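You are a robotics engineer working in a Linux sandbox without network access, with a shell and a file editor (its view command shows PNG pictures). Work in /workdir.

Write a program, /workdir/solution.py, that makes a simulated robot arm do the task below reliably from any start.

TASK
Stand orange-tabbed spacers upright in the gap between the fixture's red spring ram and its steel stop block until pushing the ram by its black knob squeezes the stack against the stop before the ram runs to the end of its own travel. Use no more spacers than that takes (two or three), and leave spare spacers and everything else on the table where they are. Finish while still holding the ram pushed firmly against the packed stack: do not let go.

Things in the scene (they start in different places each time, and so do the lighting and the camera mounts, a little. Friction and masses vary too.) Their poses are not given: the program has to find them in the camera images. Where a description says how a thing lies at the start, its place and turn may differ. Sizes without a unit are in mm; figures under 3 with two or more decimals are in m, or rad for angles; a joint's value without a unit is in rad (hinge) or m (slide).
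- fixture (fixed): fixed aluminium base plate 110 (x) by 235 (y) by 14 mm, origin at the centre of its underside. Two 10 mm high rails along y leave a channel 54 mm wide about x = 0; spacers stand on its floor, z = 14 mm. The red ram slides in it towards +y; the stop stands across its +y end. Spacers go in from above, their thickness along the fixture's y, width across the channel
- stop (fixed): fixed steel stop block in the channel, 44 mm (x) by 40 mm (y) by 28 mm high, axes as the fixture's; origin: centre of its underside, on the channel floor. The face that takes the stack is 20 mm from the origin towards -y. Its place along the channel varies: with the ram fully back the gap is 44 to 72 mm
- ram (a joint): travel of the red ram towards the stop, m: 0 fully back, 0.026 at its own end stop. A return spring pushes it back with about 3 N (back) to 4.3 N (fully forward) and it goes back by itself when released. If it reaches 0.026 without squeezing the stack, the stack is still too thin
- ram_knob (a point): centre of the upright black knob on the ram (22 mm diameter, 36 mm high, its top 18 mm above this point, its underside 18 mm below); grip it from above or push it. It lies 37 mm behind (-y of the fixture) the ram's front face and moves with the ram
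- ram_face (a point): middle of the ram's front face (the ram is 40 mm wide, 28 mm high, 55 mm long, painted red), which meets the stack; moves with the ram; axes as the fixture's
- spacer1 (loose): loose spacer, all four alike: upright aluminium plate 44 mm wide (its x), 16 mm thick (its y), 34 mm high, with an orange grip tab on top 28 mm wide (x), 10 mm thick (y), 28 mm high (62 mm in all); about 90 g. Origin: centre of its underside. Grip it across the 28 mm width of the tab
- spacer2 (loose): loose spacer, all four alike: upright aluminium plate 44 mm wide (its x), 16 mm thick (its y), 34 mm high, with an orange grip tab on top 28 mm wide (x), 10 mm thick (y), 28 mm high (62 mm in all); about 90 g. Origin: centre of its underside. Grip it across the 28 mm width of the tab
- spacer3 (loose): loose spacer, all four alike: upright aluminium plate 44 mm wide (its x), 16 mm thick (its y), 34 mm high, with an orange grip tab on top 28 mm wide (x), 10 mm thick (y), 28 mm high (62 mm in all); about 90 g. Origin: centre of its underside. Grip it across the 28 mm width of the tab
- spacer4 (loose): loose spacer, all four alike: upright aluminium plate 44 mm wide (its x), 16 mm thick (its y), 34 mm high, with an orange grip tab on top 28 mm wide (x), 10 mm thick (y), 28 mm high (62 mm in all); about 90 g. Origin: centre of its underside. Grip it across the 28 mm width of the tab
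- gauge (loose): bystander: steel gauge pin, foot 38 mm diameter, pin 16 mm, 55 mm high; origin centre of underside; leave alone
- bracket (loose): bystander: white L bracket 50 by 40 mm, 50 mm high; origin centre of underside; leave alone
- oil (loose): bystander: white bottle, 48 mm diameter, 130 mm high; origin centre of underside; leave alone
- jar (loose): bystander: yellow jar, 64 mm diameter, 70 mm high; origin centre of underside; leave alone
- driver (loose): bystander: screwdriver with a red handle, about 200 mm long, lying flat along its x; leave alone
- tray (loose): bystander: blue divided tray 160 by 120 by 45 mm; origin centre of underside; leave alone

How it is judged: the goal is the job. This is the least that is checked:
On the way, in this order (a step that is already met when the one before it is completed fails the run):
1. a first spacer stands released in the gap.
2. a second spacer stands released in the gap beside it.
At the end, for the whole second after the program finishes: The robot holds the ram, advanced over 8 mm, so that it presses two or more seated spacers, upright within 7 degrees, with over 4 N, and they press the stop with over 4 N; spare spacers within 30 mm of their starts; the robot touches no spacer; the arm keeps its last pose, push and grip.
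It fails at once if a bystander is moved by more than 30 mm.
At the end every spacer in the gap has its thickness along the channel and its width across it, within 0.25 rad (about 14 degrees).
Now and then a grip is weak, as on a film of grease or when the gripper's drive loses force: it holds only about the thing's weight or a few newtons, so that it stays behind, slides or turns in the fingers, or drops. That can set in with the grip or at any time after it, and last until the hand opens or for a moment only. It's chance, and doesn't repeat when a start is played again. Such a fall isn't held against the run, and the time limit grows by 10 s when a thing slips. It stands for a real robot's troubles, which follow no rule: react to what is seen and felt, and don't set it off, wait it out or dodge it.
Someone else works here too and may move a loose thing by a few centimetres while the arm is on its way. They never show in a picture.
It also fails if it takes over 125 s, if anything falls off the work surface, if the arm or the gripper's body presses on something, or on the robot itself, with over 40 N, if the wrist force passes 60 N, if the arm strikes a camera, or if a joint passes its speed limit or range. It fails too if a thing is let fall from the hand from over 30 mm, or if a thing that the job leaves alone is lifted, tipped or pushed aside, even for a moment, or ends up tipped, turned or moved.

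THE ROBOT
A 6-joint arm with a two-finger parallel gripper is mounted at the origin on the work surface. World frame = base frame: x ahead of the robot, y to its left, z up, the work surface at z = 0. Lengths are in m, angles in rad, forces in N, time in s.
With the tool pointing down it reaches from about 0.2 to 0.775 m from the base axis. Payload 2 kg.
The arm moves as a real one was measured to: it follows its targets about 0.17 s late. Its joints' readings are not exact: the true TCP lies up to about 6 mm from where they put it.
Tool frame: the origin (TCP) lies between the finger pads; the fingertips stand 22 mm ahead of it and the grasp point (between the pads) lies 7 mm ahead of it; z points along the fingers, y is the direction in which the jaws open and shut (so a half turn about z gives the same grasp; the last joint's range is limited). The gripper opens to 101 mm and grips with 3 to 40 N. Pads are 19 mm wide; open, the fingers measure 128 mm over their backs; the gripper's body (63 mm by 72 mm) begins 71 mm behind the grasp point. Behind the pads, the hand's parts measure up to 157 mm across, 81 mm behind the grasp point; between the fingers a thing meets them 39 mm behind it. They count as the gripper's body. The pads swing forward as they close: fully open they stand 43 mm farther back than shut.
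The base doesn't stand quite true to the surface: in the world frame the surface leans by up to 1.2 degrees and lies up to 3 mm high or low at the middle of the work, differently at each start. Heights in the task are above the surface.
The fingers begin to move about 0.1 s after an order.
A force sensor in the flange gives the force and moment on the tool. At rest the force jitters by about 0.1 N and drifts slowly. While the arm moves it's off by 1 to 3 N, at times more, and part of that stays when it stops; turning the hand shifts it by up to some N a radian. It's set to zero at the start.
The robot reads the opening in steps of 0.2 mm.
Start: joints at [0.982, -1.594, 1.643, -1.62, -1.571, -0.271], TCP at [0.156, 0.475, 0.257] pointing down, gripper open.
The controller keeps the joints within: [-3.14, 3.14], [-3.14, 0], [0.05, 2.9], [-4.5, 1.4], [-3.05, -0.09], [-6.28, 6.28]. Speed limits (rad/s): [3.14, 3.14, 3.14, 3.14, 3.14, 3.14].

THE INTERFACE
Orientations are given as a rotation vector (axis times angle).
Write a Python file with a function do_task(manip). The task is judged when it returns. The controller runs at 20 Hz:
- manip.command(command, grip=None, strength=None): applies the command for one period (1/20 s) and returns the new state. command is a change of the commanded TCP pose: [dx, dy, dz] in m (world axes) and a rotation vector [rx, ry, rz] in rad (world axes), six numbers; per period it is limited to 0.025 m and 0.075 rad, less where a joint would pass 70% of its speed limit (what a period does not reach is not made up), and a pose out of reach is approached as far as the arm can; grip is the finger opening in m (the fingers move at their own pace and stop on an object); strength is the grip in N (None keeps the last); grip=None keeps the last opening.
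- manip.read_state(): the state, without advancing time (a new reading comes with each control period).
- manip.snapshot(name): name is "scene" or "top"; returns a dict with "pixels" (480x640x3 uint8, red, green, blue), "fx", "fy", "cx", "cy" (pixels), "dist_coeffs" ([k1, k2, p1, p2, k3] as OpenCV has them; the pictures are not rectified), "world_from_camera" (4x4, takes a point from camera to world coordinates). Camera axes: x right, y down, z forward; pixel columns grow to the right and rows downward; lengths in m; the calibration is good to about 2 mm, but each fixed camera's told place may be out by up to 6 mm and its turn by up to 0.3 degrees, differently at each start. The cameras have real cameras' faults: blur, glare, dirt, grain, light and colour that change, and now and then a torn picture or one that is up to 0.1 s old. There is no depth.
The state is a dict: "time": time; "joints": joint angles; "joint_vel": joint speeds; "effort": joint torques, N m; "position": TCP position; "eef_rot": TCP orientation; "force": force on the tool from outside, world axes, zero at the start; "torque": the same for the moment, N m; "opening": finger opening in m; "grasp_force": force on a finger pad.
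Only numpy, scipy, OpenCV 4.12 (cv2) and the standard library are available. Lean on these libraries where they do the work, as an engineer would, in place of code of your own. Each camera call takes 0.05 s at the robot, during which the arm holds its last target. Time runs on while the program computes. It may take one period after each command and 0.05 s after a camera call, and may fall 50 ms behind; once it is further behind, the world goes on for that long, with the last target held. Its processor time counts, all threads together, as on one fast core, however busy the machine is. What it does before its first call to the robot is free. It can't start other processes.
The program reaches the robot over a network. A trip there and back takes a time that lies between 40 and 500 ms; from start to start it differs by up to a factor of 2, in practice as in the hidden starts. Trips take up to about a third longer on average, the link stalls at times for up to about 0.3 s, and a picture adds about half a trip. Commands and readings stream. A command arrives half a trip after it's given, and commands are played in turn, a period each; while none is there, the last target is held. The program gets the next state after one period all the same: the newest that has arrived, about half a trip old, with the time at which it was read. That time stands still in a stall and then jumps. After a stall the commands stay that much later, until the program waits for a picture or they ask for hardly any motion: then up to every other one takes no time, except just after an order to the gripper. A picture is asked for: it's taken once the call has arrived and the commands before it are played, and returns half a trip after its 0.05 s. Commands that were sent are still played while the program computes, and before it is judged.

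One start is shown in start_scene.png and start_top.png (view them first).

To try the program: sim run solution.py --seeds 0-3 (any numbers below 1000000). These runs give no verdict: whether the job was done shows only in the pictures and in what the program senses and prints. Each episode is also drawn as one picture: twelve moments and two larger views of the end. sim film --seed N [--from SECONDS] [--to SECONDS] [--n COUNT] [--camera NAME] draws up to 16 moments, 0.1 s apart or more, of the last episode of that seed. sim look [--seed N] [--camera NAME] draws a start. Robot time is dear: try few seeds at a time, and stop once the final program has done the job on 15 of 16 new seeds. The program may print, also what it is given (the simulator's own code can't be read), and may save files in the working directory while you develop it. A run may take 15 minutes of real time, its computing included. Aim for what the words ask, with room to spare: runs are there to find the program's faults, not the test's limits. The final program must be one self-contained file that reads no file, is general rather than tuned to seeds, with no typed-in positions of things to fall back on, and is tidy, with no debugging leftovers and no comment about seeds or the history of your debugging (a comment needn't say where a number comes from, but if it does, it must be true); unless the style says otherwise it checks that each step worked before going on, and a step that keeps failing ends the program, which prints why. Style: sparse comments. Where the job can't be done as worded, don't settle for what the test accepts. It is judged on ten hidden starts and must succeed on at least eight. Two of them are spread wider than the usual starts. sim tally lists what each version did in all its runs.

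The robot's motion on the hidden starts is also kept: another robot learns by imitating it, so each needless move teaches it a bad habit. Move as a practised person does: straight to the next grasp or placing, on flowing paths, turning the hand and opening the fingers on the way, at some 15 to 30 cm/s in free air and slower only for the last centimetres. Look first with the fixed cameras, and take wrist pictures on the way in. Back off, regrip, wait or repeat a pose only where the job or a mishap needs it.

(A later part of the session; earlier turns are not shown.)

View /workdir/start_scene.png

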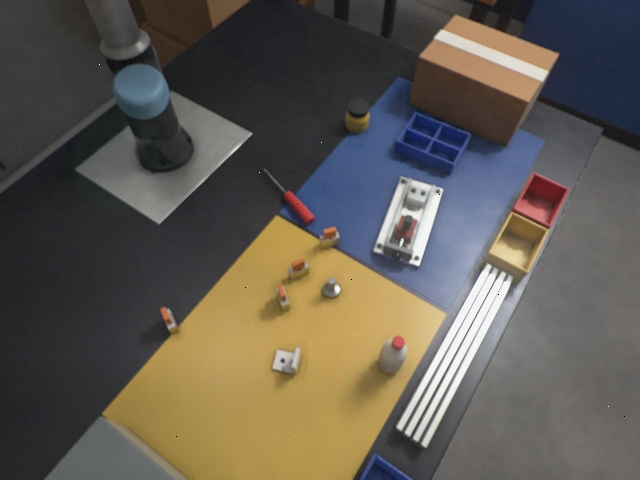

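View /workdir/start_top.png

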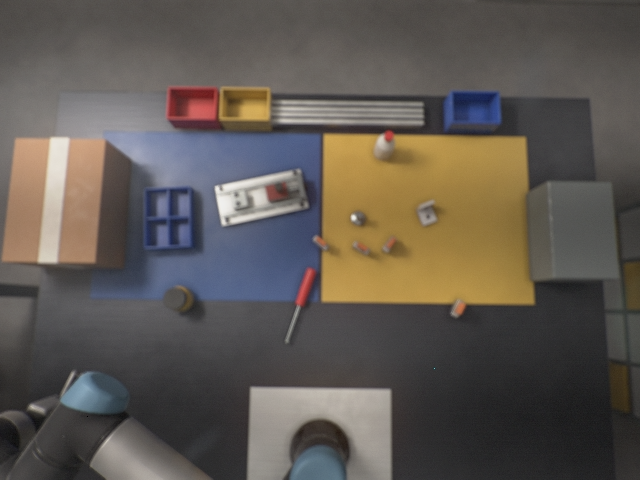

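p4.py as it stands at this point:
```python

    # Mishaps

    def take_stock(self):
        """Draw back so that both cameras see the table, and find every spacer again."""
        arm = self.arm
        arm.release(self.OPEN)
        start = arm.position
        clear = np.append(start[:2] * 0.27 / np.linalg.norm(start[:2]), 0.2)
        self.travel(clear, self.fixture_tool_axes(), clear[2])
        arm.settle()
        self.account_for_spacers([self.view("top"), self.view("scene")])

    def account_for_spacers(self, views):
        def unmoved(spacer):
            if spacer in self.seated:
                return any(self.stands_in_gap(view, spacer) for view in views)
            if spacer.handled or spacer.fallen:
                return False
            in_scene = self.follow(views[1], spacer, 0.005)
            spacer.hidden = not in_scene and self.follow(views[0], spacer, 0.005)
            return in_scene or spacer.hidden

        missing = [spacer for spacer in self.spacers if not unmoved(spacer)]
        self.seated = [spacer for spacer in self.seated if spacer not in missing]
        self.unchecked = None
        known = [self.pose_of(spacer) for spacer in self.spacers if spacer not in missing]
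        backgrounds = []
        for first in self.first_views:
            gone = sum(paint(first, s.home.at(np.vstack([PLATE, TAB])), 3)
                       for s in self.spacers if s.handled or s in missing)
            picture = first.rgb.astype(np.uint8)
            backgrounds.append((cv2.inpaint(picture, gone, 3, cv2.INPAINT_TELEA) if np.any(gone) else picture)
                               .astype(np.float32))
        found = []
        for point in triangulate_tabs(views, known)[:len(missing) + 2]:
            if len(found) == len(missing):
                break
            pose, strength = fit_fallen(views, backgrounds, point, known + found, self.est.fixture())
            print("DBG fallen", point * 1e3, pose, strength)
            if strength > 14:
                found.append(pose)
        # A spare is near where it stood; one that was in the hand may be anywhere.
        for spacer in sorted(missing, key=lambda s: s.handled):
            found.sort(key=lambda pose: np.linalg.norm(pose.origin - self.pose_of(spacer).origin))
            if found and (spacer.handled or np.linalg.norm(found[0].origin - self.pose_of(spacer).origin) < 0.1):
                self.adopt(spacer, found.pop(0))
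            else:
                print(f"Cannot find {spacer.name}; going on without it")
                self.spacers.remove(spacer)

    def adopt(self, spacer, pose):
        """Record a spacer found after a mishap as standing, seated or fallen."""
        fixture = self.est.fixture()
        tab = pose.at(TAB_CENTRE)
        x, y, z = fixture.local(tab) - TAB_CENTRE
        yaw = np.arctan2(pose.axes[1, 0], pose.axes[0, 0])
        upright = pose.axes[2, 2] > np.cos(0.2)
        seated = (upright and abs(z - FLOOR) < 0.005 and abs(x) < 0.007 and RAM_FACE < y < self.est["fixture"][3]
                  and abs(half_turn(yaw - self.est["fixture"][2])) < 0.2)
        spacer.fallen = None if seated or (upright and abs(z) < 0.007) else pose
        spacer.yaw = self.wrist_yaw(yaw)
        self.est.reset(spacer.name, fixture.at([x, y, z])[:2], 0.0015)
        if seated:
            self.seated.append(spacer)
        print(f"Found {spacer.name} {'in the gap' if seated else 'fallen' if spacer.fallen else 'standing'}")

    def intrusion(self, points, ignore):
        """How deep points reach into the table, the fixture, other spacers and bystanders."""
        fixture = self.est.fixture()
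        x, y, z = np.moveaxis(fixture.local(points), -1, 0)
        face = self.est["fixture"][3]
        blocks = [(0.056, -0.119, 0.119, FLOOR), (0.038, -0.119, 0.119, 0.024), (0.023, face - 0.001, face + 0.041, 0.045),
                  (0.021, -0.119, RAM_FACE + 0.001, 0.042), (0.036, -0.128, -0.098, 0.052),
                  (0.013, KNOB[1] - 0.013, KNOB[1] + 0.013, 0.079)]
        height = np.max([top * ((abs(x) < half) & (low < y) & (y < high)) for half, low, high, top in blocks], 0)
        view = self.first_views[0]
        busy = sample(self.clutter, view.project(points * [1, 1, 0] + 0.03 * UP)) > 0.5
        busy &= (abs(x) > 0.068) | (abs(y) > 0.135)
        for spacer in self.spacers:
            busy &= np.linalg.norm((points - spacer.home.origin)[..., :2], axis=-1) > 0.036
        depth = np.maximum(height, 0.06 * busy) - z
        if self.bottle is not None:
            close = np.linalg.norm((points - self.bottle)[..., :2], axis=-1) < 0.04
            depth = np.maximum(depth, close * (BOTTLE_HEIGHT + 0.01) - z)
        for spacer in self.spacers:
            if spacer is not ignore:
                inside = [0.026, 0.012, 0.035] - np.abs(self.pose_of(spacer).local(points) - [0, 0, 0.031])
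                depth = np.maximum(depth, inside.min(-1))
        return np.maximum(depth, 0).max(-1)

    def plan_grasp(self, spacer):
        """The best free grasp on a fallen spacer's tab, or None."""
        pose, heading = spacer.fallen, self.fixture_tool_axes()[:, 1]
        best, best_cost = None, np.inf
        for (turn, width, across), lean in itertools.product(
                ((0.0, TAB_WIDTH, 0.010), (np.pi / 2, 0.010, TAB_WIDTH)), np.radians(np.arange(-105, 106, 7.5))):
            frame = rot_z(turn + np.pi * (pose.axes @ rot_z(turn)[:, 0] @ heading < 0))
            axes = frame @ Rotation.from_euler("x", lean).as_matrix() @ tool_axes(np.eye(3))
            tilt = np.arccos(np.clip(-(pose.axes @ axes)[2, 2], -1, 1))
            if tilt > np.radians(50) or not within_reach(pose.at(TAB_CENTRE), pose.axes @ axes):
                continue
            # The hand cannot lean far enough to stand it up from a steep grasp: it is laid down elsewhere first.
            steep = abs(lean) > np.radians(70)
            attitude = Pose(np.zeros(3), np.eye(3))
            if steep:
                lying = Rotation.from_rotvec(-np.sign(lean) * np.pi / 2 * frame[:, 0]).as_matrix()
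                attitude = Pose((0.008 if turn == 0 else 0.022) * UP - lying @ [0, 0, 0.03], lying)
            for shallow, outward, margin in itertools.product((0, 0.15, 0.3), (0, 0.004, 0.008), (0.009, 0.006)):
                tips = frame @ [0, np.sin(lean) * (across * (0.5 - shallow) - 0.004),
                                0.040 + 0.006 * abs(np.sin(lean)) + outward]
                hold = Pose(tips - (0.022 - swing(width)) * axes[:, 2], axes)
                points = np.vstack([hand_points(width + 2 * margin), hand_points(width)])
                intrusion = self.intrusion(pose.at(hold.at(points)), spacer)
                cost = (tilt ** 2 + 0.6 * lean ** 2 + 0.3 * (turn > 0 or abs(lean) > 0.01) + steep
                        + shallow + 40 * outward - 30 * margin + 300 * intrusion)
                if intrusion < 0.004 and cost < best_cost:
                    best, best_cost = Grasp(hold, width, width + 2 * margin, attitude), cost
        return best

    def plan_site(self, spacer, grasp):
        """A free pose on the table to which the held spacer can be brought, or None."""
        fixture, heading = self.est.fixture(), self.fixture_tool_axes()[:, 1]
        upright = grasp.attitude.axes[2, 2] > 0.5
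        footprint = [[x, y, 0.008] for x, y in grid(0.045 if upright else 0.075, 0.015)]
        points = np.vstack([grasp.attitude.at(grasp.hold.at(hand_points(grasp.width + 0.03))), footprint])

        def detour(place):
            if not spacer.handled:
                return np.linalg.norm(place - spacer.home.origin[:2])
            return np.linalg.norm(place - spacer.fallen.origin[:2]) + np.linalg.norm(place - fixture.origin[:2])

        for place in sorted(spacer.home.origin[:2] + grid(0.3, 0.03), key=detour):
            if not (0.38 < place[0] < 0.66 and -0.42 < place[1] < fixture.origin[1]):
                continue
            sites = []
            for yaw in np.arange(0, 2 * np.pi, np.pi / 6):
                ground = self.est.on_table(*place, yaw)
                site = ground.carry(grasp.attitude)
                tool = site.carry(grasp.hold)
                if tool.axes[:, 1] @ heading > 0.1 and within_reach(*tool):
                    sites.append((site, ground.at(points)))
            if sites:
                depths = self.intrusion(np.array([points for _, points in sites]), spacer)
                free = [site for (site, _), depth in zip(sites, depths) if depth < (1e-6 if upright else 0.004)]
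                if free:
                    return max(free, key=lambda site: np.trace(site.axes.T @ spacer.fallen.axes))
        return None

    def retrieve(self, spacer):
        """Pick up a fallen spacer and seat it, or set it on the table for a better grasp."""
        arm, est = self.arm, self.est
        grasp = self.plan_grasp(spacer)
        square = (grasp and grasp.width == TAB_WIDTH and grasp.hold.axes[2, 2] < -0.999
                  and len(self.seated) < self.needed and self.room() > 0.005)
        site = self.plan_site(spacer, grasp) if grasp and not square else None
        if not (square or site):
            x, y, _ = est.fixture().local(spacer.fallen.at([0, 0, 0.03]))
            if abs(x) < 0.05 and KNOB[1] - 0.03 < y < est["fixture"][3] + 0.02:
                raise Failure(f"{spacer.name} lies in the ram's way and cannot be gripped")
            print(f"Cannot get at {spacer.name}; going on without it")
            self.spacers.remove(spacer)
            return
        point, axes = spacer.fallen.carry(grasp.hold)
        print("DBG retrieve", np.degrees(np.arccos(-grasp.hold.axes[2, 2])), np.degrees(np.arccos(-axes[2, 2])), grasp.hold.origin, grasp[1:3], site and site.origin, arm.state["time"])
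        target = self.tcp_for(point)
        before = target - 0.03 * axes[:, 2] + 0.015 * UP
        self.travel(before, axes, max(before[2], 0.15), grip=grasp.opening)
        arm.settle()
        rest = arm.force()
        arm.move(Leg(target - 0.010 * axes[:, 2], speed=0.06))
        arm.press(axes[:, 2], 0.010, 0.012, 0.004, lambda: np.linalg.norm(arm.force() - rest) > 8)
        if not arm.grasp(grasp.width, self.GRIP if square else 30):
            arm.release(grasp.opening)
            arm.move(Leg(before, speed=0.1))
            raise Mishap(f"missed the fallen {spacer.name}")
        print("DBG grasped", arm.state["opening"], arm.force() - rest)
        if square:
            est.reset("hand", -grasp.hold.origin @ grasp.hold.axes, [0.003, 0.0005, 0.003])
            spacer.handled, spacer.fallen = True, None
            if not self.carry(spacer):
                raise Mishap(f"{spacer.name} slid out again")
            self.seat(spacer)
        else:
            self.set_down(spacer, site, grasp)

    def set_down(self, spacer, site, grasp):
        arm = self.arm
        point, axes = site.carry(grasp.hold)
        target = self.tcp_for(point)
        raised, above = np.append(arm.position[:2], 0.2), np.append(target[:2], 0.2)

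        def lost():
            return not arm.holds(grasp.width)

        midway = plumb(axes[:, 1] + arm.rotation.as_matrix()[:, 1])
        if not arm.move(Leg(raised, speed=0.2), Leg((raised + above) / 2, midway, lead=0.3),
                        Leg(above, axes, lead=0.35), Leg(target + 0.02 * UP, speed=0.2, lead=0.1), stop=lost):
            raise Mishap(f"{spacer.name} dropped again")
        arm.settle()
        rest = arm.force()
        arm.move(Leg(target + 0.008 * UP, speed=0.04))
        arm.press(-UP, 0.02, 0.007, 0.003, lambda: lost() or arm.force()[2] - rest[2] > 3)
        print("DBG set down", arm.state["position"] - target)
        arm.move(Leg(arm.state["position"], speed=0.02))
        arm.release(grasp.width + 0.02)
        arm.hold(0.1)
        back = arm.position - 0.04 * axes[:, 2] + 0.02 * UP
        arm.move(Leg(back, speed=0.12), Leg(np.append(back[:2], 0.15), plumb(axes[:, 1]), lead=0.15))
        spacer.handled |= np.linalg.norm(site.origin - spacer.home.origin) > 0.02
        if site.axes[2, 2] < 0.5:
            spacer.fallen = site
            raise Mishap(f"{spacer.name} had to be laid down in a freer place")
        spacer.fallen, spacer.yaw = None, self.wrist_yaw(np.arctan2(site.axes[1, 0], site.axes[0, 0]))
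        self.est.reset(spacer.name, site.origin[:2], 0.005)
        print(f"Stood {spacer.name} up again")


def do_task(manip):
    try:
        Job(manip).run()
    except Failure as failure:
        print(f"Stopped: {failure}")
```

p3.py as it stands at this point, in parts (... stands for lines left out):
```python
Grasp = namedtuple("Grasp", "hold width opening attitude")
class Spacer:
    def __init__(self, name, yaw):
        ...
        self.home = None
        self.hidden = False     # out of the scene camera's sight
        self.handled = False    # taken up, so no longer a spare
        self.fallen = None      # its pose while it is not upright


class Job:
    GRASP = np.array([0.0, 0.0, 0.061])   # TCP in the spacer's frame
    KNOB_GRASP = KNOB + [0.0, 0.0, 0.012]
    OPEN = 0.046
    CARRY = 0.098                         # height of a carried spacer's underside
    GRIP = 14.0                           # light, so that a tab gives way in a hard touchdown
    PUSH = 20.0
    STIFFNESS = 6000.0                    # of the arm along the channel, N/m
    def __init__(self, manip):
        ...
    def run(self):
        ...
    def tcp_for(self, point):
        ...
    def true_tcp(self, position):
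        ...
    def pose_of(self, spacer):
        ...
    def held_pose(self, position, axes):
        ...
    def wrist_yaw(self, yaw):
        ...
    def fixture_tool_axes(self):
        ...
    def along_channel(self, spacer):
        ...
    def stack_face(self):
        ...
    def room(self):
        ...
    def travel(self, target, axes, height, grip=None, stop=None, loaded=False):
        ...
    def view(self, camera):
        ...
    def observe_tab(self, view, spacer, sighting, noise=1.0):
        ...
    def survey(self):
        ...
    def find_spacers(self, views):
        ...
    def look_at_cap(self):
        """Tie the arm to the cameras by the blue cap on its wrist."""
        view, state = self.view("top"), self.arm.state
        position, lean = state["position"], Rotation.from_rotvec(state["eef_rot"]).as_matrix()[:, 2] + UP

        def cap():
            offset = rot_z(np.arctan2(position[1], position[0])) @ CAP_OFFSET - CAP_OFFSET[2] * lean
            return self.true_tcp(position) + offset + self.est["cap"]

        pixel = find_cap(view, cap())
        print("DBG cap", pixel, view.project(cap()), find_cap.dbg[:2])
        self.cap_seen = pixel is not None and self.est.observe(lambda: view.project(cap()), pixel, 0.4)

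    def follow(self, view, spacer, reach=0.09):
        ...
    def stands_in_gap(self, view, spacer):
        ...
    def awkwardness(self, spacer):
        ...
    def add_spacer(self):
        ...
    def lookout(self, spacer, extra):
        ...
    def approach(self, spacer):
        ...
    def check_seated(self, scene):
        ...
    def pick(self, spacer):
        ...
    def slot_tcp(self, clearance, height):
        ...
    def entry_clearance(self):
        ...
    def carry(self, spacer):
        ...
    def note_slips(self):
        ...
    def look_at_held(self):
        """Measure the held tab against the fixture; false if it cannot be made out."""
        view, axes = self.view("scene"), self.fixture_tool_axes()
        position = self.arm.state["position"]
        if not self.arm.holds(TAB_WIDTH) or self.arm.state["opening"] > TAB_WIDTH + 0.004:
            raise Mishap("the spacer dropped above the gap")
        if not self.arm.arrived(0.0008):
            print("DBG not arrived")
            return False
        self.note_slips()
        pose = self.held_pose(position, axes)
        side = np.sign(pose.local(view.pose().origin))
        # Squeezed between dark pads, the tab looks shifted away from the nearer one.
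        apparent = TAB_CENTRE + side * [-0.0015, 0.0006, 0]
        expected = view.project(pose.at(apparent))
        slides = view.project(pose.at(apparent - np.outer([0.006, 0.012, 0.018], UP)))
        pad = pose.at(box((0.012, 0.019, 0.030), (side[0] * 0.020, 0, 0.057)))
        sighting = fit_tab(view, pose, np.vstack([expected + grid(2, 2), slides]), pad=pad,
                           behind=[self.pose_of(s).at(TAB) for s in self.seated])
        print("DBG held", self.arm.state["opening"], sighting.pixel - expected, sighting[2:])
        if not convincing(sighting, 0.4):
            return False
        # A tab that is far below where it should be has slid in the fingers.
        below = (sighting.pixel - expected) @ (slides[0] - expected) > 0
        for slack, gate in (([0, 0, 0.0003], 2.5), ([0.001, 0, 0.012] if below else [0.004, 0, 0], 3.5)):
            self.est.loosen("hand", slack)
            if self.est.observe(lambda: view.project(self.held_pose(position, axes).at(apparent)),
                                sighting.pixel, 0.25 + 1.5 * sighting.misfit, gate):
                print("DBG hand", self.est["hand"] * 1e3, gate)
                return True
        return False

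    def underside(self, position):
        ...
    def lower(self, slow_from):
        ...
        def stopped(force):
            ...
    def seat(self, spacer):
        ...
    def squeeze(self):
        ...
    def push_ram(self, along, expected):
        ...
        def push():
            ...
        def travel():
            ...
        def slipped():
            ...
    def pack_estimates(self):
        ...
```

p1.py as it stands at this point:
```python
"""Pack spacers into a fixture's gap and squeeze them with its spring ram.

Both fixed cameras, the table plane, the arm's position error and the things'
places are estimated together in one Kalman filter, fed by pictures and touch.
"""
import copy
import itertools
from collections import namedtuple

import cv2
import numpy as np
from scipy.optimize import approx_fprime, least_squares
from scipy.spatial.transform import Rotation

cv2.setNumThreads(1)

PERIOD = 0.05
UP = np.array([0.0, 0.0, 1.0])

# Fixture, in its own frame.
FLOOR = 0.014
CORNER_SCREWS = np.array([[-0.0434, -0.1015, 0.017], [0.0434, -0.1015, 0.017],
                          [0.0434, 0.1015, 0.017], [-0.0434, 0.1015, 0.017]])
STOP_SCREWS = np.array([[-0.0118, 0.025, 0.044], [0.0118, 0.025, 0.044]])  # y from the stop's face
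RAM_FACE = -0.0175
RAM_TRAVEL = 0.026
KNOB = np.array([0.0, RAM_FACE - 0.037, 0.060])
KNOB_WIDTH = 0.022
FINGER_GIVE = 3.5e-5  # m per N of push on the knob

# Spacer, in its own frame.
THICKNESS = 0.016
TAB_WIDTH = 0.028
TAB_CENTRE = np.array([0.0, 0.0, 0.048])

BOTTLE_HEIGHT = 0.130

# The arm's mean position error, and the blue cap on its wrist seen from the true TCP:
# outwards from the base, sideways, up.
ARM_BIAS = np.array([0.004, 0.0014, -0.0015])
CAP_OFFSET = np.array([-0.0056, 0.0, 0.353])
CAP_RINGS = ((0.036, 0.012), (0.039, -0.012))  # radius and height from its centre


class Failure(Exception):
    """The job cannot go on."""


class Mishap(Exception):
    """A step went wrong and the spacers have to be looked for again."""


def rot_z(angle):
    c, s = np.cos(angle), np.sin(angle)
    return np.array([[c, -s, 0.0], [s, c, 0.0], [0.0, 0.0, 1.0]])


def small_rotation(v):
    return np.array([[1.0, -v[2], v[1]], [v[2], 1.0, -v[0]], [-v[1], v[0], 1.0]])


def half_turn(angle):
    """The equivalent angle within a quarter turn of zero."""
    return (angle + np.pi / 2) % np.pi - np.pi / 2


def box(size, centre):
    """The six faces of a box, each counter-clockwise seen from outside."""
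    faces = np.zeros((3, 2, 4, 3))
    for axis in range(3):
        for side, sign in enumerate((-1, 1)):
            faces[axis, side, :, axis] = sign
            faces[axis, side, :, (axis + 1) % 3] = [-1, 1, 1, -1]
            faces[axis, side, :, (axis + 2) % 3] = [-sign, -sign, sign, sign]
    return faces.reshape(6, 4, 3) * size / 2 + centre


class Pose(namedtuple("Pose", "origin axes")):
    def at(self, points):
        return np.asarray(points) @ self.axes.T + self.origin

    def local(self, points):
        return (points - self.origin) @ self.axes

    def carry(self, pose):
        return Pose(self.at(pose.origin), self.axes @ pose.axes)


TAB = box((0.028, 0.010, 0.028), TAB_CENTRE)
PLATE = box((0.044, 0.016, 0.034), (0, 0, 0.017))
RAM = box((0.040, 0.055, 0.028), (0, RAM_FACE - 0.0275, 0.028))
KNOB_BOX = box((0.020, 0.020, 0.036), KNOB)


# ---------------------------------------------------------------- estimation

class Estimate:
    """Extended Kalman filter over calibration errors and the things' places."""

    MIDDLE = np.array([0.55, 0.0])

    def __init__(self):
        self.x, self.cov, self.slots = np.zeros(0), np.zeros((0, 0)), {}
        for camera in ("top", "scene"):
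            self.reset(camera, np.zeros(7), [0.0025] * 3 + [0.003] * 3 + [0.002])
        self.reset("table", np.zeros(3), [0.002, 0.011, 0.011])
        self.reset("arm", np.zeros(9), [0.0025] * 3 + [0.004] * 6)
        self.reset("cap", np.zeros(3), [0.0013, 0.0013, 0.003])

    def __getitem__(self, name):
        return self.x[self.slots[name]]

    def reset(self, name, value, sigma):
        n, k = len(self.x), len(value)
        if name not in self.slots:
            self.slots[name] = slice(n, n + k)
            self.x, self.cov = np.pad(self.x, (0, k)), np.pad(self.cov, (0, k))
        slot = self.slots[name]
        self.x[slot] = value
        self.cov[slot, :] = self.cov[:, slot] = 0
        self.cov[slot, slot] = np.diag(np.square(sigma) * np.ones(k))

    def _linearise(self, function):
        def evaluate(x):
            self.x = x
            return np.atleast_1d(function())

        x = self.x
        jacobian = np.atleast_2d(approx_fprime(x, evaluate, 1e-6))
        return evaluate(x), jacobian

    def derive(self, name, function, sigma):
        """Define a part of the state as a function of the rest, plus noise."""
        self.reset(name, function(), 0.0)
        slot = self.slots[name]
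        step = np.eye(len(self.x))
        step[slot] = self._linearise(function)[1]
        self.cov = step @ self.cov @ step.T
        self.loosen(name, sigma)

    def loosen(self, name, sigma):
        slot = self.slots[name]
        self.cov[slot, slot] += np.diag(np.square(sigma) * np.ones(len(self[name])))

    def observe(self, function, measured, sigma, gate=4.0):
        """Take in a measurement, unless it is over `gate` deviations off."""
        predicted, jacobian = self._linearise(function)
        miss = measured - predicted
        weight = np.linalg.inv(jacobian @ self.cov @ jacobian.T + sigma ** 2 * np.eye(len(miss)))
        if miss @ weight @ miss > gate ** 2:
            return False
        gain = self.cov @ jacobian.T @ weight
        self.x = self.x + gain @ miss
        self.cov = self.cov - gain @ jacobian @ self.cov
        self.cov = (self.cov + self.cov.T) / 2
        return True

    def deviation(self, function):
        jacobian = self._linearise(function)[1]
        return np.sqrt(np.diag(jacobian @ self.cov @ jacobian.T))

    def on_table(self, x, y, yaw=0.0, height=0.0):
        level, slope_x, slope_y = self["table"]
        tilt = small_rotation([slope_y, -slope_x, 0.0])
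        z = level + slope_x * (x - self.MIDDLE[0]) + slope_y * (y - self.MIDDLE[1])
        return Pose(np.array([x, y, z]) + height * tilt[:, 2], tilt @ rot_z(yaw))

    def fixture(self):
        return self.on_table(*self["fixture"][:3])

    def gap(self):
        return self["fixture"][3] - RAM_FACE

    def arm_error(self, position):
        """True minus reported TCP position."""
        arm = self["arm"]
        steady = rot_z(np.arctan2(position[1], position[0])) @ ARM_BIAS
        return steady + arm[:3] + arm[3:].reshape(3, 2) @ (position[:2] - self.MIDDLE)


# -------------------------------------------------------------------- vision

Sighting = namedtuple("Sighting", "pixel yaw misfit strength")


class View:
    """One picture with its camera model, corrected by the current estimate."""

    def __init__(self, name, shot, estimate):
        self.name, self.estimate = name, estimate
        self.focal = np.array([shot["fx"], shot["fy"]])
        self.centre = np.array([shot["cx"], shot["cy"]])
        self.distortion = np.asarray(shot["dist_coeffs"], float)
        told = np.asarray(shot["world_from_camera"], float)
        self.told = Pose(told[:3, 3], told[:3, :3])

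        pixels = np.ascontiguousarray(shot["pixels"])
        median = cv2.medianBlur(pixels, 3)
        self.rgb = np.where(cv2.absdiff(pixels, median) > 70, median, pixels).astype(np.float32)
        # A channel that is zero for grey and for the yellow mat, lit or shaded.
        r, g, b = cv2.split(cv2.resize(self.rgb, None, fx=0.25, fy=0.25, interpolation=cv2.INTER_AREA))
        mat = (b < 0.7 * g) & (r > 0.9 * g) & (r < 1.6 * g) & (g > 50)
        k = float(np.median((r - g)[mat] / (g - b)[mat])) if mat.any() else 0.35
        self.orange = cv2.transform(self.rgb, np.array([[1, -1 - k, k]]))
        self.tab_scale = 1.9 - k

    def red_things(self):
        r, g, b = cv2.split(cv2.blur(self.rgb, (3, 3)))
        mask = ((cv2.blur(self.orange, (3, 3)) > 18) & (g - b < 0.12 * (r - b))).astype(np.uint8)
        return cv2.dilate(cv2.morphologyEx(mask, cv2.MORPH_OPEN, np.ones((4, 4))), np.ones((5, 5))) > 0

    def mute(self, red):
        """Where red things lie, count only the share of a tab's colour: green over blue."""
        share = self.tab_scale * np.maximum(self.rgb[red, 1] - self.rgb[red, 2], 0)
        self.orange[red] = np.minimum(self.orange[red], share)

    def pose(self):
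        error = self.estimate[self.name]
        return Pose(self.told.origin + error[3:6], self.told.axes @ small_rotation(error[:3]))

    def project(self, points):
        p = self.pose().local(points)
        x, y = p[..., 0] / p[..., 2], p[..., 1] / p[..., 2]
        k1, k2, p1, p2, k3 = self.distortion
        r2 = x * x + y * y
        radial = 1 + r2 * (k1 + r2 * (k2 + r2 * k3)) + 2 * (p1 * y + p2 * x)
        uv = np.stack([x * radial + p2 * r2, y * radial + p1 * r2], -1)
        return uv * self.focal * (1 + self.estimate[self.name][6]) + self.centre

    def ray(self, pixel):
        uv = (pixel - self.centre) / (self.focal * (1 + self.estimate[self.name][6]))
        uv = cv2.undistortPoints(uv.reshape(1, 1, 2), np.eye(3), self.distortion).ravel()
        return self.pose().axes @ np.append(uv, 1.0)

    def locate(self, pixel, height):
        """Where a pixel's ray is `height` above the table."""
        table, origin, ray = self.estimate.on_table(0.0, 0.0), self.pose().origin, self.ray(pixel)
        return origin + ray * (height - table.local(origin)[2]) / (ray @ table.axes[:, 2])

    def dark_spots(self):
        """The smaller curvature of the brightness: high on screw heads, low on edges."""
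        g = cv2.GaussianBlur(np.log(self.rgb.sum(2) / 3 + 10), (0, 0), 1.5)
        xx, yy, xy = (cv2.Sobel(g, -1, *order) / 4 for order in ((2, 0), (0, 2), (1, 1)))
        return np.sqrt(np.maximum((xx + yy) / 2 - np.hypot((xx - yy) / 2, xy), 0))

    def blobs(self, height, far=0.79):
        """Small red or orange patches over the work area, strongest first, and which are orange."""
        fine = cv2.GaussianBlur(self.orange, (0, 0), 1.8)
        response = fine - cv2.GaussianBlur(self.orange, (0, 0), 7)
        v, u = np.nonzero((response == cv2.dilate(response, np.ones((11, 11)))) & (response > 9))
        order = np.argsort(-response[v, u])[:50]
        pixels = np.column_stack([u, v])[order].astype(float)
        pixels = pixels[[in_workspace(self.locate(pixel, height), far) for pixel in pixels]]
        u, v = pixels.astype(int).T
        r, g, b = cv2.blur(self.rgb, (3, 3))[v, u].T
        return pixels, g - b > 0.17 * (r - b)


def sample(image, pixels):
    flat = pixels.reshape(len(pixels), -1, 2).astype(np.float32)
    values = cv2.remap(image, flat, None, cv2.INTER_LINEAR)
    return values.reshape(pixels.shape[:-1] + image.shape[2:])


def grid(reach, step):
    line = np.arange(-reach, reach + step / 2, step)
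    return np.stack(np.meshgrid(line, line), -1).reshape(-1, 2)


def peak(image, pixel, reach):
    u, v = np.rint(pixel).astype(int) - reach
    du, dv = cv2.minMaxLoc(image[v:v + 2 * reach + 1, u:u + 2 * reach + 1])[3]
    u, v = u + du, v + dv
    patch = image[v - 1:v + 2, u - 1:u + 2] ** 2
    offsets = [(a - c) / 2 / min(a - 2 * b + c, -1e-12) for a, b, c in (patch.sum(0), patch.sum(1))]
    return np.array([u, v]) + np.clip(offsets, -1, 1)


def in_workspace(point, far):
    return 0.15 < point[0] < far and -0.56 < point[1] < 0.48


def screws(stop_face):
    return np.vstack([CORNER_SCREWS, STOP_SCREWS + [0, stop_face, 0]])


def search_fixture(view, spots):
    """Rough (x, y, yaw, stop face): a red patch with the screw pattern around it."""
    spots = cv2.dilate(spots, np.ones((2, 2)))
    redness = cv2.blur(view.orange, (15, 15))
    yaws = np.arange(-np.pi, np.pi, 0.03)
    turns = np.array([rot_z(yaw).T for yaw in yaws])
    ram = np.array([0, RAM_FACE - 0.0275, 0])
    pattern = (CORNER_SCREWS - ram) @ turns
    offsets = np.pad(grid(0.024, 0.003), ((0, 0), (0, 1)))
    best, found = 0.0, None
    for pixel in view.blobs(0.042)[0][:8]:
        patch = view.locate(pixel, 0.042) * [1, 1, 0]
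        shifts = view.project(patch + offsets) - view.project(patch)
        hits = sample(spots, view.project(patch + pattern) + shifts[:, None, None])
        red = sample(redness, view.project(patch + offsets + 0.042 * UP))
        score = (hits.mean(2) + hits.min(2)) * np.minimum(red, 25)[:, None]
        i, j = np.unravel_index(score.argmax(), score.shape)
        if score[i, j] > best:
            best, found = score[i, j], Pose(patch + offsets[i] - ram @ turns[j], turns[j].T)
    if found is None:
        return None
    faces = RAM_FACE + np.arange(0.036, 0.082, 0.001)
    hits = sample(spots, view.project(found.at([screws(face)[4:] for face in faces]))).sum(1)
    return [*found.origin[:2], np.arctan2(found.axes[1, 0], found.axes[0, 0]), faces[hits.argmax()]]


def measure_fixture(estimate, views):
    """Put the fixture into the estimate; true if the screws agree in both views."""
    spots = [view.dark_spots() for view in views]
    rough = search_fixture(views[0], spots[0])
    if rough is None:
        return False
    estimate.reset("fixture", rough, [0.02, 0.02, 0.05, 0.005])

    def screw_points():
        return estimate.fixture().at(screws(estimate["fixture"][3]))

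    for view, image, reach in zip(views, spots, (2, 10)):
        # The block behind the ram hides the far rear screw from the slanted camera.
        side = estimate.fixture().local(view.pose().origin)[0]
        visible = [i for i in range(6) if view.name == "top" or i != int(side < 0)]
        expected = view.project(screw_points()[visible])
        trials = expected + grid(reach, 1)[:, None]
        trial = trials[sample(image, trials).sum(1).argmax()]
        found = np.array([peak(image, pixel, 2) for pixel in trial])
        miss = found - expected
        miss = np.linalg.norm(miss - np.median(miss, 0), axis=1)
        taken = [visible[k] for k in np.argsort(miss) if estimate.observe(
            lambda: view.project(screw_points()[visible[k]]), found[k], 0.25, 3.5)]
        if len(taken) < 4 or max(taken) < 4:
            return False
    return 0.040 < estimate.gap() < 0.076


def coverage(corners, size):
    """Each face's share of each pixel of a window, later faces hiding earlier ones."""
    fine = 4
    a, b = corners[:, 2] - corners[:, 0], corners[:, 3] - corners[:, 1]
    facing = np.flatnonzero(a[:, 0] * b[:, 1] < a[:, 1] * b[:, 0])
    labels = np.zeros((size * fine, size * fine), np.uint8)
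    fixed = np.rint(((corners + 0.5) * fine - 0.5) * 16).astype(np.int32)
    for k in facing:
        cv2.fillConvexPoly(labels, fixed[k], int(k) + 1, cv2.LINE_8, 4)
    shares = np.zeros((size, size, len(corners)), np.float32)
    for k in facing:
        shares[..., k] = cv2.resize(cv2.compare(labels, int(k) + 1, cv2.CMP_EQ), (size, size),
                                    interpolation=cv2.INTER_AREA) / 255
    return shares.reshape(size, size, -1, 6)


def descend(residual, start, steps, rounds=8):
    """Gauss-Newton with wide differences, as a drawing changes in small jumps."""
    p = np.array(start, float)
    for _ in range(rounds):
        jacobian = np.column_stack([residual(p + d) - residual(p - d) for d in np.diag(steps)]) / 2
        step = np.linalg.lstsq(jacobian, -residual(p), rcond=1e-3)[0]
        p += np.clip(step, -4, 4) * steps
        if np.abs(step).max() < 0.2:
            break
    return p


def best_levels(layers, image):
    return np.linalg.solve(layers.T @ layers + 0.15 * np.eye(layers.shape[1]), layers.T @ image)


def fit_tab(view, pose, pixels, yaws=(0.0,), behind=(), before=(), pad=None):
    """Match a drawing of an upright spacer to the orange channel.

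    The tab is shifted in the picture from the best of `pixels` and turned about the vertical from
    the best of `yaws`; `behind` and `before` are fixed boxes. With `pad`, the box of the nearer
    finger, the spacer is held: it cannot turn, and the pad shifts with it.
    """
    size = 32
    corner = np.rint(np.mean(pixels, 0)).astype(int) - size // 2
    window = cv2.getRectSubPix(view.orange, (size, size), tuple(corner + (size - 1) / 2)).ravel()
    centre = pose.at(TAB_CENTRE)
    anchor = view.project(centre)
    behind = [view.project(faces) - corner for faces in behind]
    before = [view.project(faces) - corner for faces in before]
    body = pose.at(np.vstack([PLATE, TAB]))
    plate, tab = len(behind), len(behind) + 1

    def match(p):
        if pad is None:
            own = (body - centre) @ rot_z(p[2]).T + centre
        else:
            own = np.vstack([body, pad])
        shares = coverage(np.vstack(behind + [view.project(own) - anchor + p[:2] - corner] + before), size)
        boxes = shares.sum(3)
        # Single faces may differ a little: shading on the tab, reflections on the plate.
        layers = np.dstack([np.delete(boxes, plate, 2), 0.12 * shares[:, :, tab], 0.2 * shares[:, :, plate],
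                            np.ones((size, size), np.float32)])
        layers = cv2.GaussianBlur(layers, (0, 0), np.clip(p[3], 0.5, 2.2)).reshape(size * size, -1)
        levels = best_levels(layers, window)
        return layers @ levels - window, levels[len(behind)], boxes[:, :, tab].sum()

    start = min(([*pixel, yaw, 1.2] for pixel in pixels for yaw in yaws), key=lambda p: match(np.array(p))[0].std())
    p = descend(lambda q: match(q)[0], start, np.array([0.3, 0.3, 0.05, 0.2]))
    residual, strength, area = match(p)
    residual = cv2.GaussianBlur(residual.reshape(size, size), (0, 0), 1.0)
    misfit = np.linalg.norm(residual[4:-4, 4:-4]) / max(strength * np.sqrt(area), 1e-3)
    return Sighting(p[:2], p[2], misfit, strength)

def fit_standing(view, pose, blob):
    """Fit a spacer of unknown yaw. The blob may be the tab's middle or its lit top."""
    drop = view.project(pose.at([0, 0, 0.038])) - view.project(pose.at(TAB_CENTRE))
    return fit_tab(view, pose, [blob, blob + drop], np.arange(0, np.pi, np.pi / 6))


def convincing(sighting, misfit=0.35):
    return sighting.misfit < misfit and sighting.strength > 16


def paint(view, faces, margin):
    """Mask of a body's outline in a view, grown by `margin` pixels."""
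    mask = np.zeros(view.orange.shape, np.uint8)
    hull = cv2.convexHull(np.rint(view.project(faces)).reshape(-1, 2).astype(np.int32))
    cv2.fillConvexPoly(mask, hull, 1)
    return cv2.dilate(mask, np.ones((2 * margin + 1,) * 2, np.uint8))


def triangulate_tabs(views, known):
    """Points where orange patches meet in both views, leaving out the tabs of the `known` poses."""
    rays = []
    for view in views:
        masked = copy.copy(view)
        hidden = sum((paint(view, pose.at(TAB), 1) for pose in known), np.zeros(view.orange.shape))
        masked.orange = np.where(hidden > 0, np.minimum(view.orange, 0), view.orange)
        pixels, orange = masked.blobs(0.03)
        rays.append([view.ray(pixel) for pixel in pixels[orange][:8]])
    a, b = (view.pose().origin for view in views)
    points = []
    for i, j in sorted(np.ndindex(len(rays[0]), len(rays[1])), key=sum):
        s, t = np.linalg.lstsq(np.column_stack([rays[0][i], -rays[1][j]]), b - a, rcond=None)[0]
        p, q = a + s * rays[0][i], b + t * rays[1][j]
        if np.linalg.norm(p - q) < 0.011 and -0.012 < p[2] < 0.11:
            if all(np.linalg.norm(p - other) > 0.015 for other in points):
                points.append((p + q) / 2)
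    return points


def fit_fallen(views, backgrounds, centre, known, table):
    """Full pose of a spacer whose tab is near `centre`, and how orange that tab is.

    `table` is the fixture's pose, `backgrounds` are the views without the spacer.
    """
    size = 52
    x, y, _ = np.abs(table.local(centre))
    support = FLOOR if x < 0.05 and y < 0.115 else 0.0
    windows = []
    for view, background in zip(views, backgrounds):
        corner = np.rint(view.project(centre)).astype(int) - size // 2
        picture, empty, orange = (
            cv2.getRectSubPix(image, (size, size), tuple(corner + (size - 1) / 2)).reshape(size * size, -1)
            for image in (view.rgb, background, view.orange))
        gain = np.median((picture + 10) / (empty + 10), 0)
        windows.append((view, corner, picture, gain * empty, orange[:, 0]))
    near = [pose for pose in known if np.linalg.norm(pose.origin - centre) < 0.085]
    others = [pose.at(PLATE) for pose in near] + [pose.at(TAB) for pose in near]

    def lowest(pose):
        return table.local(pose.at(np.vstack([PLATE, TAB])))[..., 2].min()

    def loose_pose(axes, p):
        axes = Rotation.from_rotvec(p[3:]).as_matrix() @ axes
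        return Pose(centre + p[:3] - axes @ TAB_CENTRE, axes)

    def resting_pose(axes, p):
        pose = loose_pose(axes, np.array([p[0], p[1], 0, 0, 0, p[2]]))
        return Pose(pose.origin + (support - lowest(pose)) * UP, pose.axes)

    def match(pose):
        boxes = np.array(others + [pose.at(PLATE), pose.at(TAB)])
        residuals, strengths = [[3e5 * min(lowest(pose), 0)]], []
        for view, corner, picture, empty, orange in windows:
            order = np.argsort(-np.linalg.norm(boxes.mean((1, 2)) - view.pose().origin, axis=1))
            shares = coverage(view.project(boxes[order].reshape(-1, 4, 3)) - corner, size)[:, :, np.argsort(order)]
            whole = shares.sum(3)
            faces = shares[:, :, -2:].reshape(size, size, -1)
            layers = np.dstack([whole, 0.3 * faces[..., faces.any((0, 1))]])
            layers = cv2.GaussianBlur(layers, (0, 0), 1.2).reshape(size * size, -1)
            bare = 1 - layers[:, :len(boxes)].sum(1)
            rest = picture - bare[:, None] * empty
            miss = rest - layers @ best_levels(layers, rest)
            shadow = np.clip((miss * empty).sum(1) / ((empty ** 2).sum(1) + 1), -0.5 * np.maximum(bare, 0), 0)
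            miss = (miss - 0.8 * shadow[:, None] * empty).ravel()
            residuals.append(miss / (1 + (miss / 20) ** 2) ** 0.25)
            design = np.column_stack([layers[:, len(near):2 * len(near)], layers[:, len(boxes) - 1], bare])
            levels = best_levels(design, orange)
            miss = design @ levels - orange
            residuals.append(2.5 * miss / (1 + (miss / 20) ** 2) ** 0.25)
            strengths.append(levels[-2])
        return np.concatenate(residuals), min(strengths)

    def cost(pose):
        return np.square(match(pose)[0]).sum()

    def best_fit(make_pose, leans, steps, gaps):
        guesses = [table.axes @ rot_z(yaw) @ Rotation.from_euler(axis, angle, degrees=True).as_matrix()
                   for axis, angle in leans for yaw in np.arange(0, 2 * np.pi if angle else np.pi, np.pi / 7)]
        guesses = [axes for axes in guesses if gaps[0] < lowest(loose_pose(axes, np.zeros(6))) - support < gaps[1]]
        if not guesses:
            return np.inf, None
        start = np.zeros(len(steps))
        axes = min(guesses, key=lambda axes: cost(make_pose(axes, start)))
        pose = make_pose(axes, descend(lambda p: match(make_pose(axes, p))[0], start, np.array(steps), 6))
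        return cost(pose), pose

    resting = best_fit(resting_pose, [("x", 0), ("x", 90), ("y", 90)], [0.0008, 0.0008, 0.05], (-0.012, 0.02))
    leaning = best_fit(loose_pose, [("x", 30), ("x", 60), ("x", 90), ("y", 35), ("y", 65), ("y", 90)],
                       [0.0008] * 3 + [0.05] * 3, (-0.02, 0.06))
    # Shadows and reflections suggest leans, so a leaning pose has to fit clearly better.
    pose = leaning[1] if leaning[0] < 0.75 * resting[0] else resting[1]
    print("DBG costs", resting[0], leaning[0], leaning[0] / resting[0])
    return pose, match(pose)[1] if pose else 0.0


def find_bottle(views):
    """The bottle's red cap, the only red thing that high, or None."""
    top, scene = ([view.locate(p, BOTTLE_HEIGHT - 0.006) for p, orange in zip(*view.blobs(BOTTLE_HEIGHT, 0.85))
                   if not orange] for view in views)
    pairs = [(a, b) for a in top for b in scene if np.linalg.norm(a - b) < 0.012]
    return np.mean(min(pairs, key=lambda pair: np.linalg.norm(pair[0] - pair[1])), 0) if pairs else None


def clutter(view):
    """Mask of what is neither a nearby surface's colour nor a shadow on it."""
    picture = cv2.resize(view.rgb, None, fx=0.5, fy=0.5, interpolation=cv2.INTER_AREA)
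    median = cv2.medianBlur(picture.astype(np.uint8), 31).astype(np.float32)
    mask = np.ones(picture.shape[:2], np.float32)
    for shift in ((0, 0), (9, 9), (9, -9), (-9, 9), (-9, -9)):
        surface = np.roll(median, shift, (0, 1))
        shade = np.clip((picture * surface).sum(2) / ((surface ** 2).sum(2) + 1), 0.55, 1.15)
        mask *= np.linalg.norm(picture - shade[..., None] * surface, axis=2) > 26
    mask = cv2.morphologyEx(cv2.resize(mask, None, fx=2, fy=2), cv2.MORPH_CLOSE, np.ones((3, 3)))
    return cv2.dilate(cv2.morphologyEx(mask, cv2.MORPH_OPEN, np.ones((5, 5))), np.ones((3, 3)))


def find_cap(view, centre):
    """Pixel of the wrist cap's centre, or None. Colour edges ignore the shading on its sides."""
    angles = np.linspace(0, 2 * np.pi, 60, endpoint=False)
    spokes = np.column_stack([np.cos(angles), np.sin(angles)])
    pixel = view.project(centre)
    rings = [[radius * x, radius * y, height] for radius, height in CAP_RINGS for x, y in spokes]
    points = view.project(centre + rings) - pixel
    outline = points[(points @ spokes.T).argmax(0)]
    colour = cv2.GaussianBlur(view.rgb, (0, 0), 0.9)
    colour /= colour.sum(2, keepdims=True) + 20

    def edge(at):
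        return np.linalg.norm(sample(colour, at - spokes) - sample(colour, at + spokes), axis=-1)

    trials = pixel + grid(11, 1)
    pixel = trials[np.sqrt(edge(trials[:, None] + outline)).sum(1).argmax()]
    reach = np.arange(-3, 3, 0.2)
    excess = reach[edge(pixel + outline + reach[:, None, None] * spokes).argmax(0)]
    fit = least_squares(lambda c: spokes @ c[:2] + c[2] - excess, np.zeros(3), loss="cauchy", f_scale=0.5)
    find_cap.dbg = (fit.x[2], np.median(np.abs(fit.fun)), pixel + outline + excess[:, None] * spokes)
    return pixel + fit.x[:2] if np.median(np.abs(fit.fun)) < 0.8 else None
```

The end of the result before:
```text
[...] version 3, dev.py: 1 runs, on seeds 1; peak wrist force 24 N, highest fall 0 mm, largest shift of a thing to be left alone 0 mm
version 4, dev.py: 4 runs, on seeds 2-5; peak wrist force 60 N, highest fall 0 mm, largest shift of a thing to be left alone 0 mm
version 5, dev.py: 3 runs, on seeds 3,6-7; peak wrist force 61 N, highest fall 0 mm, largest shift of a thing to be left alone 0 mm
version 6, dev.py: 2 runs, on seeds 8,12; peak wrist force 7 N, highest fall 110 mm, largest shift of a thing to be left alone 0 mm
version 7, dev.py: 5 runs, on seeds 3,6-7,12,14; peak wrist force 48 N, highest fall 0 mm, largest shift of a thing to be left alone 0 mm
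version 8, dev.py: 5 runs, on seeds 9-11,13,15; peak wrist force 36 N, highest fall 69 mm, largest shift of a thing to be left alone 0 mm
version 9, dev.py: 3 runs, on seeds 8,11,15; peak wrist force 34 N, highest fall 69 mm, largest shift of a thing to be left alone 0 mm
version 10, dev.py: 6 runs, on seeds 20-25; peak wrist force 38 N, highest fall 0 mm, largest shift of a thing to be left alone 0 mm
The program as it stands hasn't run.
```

```bash
cd /workdir; cat > fin.py <<'E'
import re
s="".join(open(f"p{i}.py").read() for i in (1,2,3,4))
s="".join(l for l in s.splitlines(True) if 'print("DBG' not in l and 'find_cap.dbg' not in l)
open("solution.py","w").write(s)
E
python3 - <<'E'
def sub(f,a,b):
    s=open(f).read(); assert s.count(a)==1,(f,a); open(f,'w').write(s.replace(a,b))
sub('p1.py',"strength)\n\ndef fit_standing","strength)\n\n\ndef fit_standing")
sub('p3.py',"np.array([0.0, 0.0, 0.061])","np.array([0.0, 0.0, 0.062])")
sub('p3.py',"0, 0.057)))","0, 0.058)))")
sub('p4.py',"""        blocks = [(0.056, -0.119, 0.119, FLOOR), (0.038, -0.119, 0.119, 0.024), (0.023, face - 0.001, face + 0.041, 0.045),
                  (0.021, -0.119, RAM_FACE + 0.001, 0.042), (0.036, -0.128, -0.098, 0.052),
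                  (0.013, KNOB[1] - 0.013, KNOB[1] + 0.013, 0.079)]""","""        # Plate, rails, stop, ram, rear block and knob: half width, span along the channel, height.
        blocks = [(0.056, -0.119, 0.119, FLOOR), (0.038, -0.119, 0.119, 0.024),
                  (0.023, face - 0.001, face + 0.041, 0.045), (0.021, -0.119, RAM_FACE + 0.001, 0.042),
                  (0.036, -0.128, -0.098, 0.052), (0.013, KNOB[1] - 0.013, KNOB[1] + 0.013, 0.079)]""")
E
python3 fin.py; python3 -m py_compile solution.py; python3 -m pyflakes solution.py; awk 'length>120{print FILENAME": "FNR}' solution.py; grep -n -i "dbg\|seed" solution.py
python3 - <<'E'
import ast,re
s=open('/workdir/solution.py').read()
t=ast.parse(s)
for n in ast.walk(t):
    if isinstance(n,(ast.FunctionDef,ast.ClassDef)) and len(re.findall(r'\b'+n.name+r'\b',s))<2: print('unused',n.name)
    if isinstance(n,ast.FunctionDef):
        st={x.id for x in ast.walk(n) if isinstance(x,ast.Name) and isinstance(x.ctx,ast.Store)}|{a.arg for a in n.args.args}
        ld={x.id for x in ast.walk(n) if isinstance(x,ast.Name) and isinstance(x.ctx,ast.Load)}
        if st-ld-{'_'}: print(n.name,st-ld)
for m in set(re.findall(r'\b[A-Z_]{3,}\b',s)):
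    if len(re.findall(r'\b'+m+r'\b',s))<2: print('const',m)
E
wc -l solution.py
```

```text
unused do_task
unused __getitem__
const INPAINT_TELEA
const INTER_LINEAR
const MORPH_CLOSE
const CMP_EQ
1462 solution.py
```

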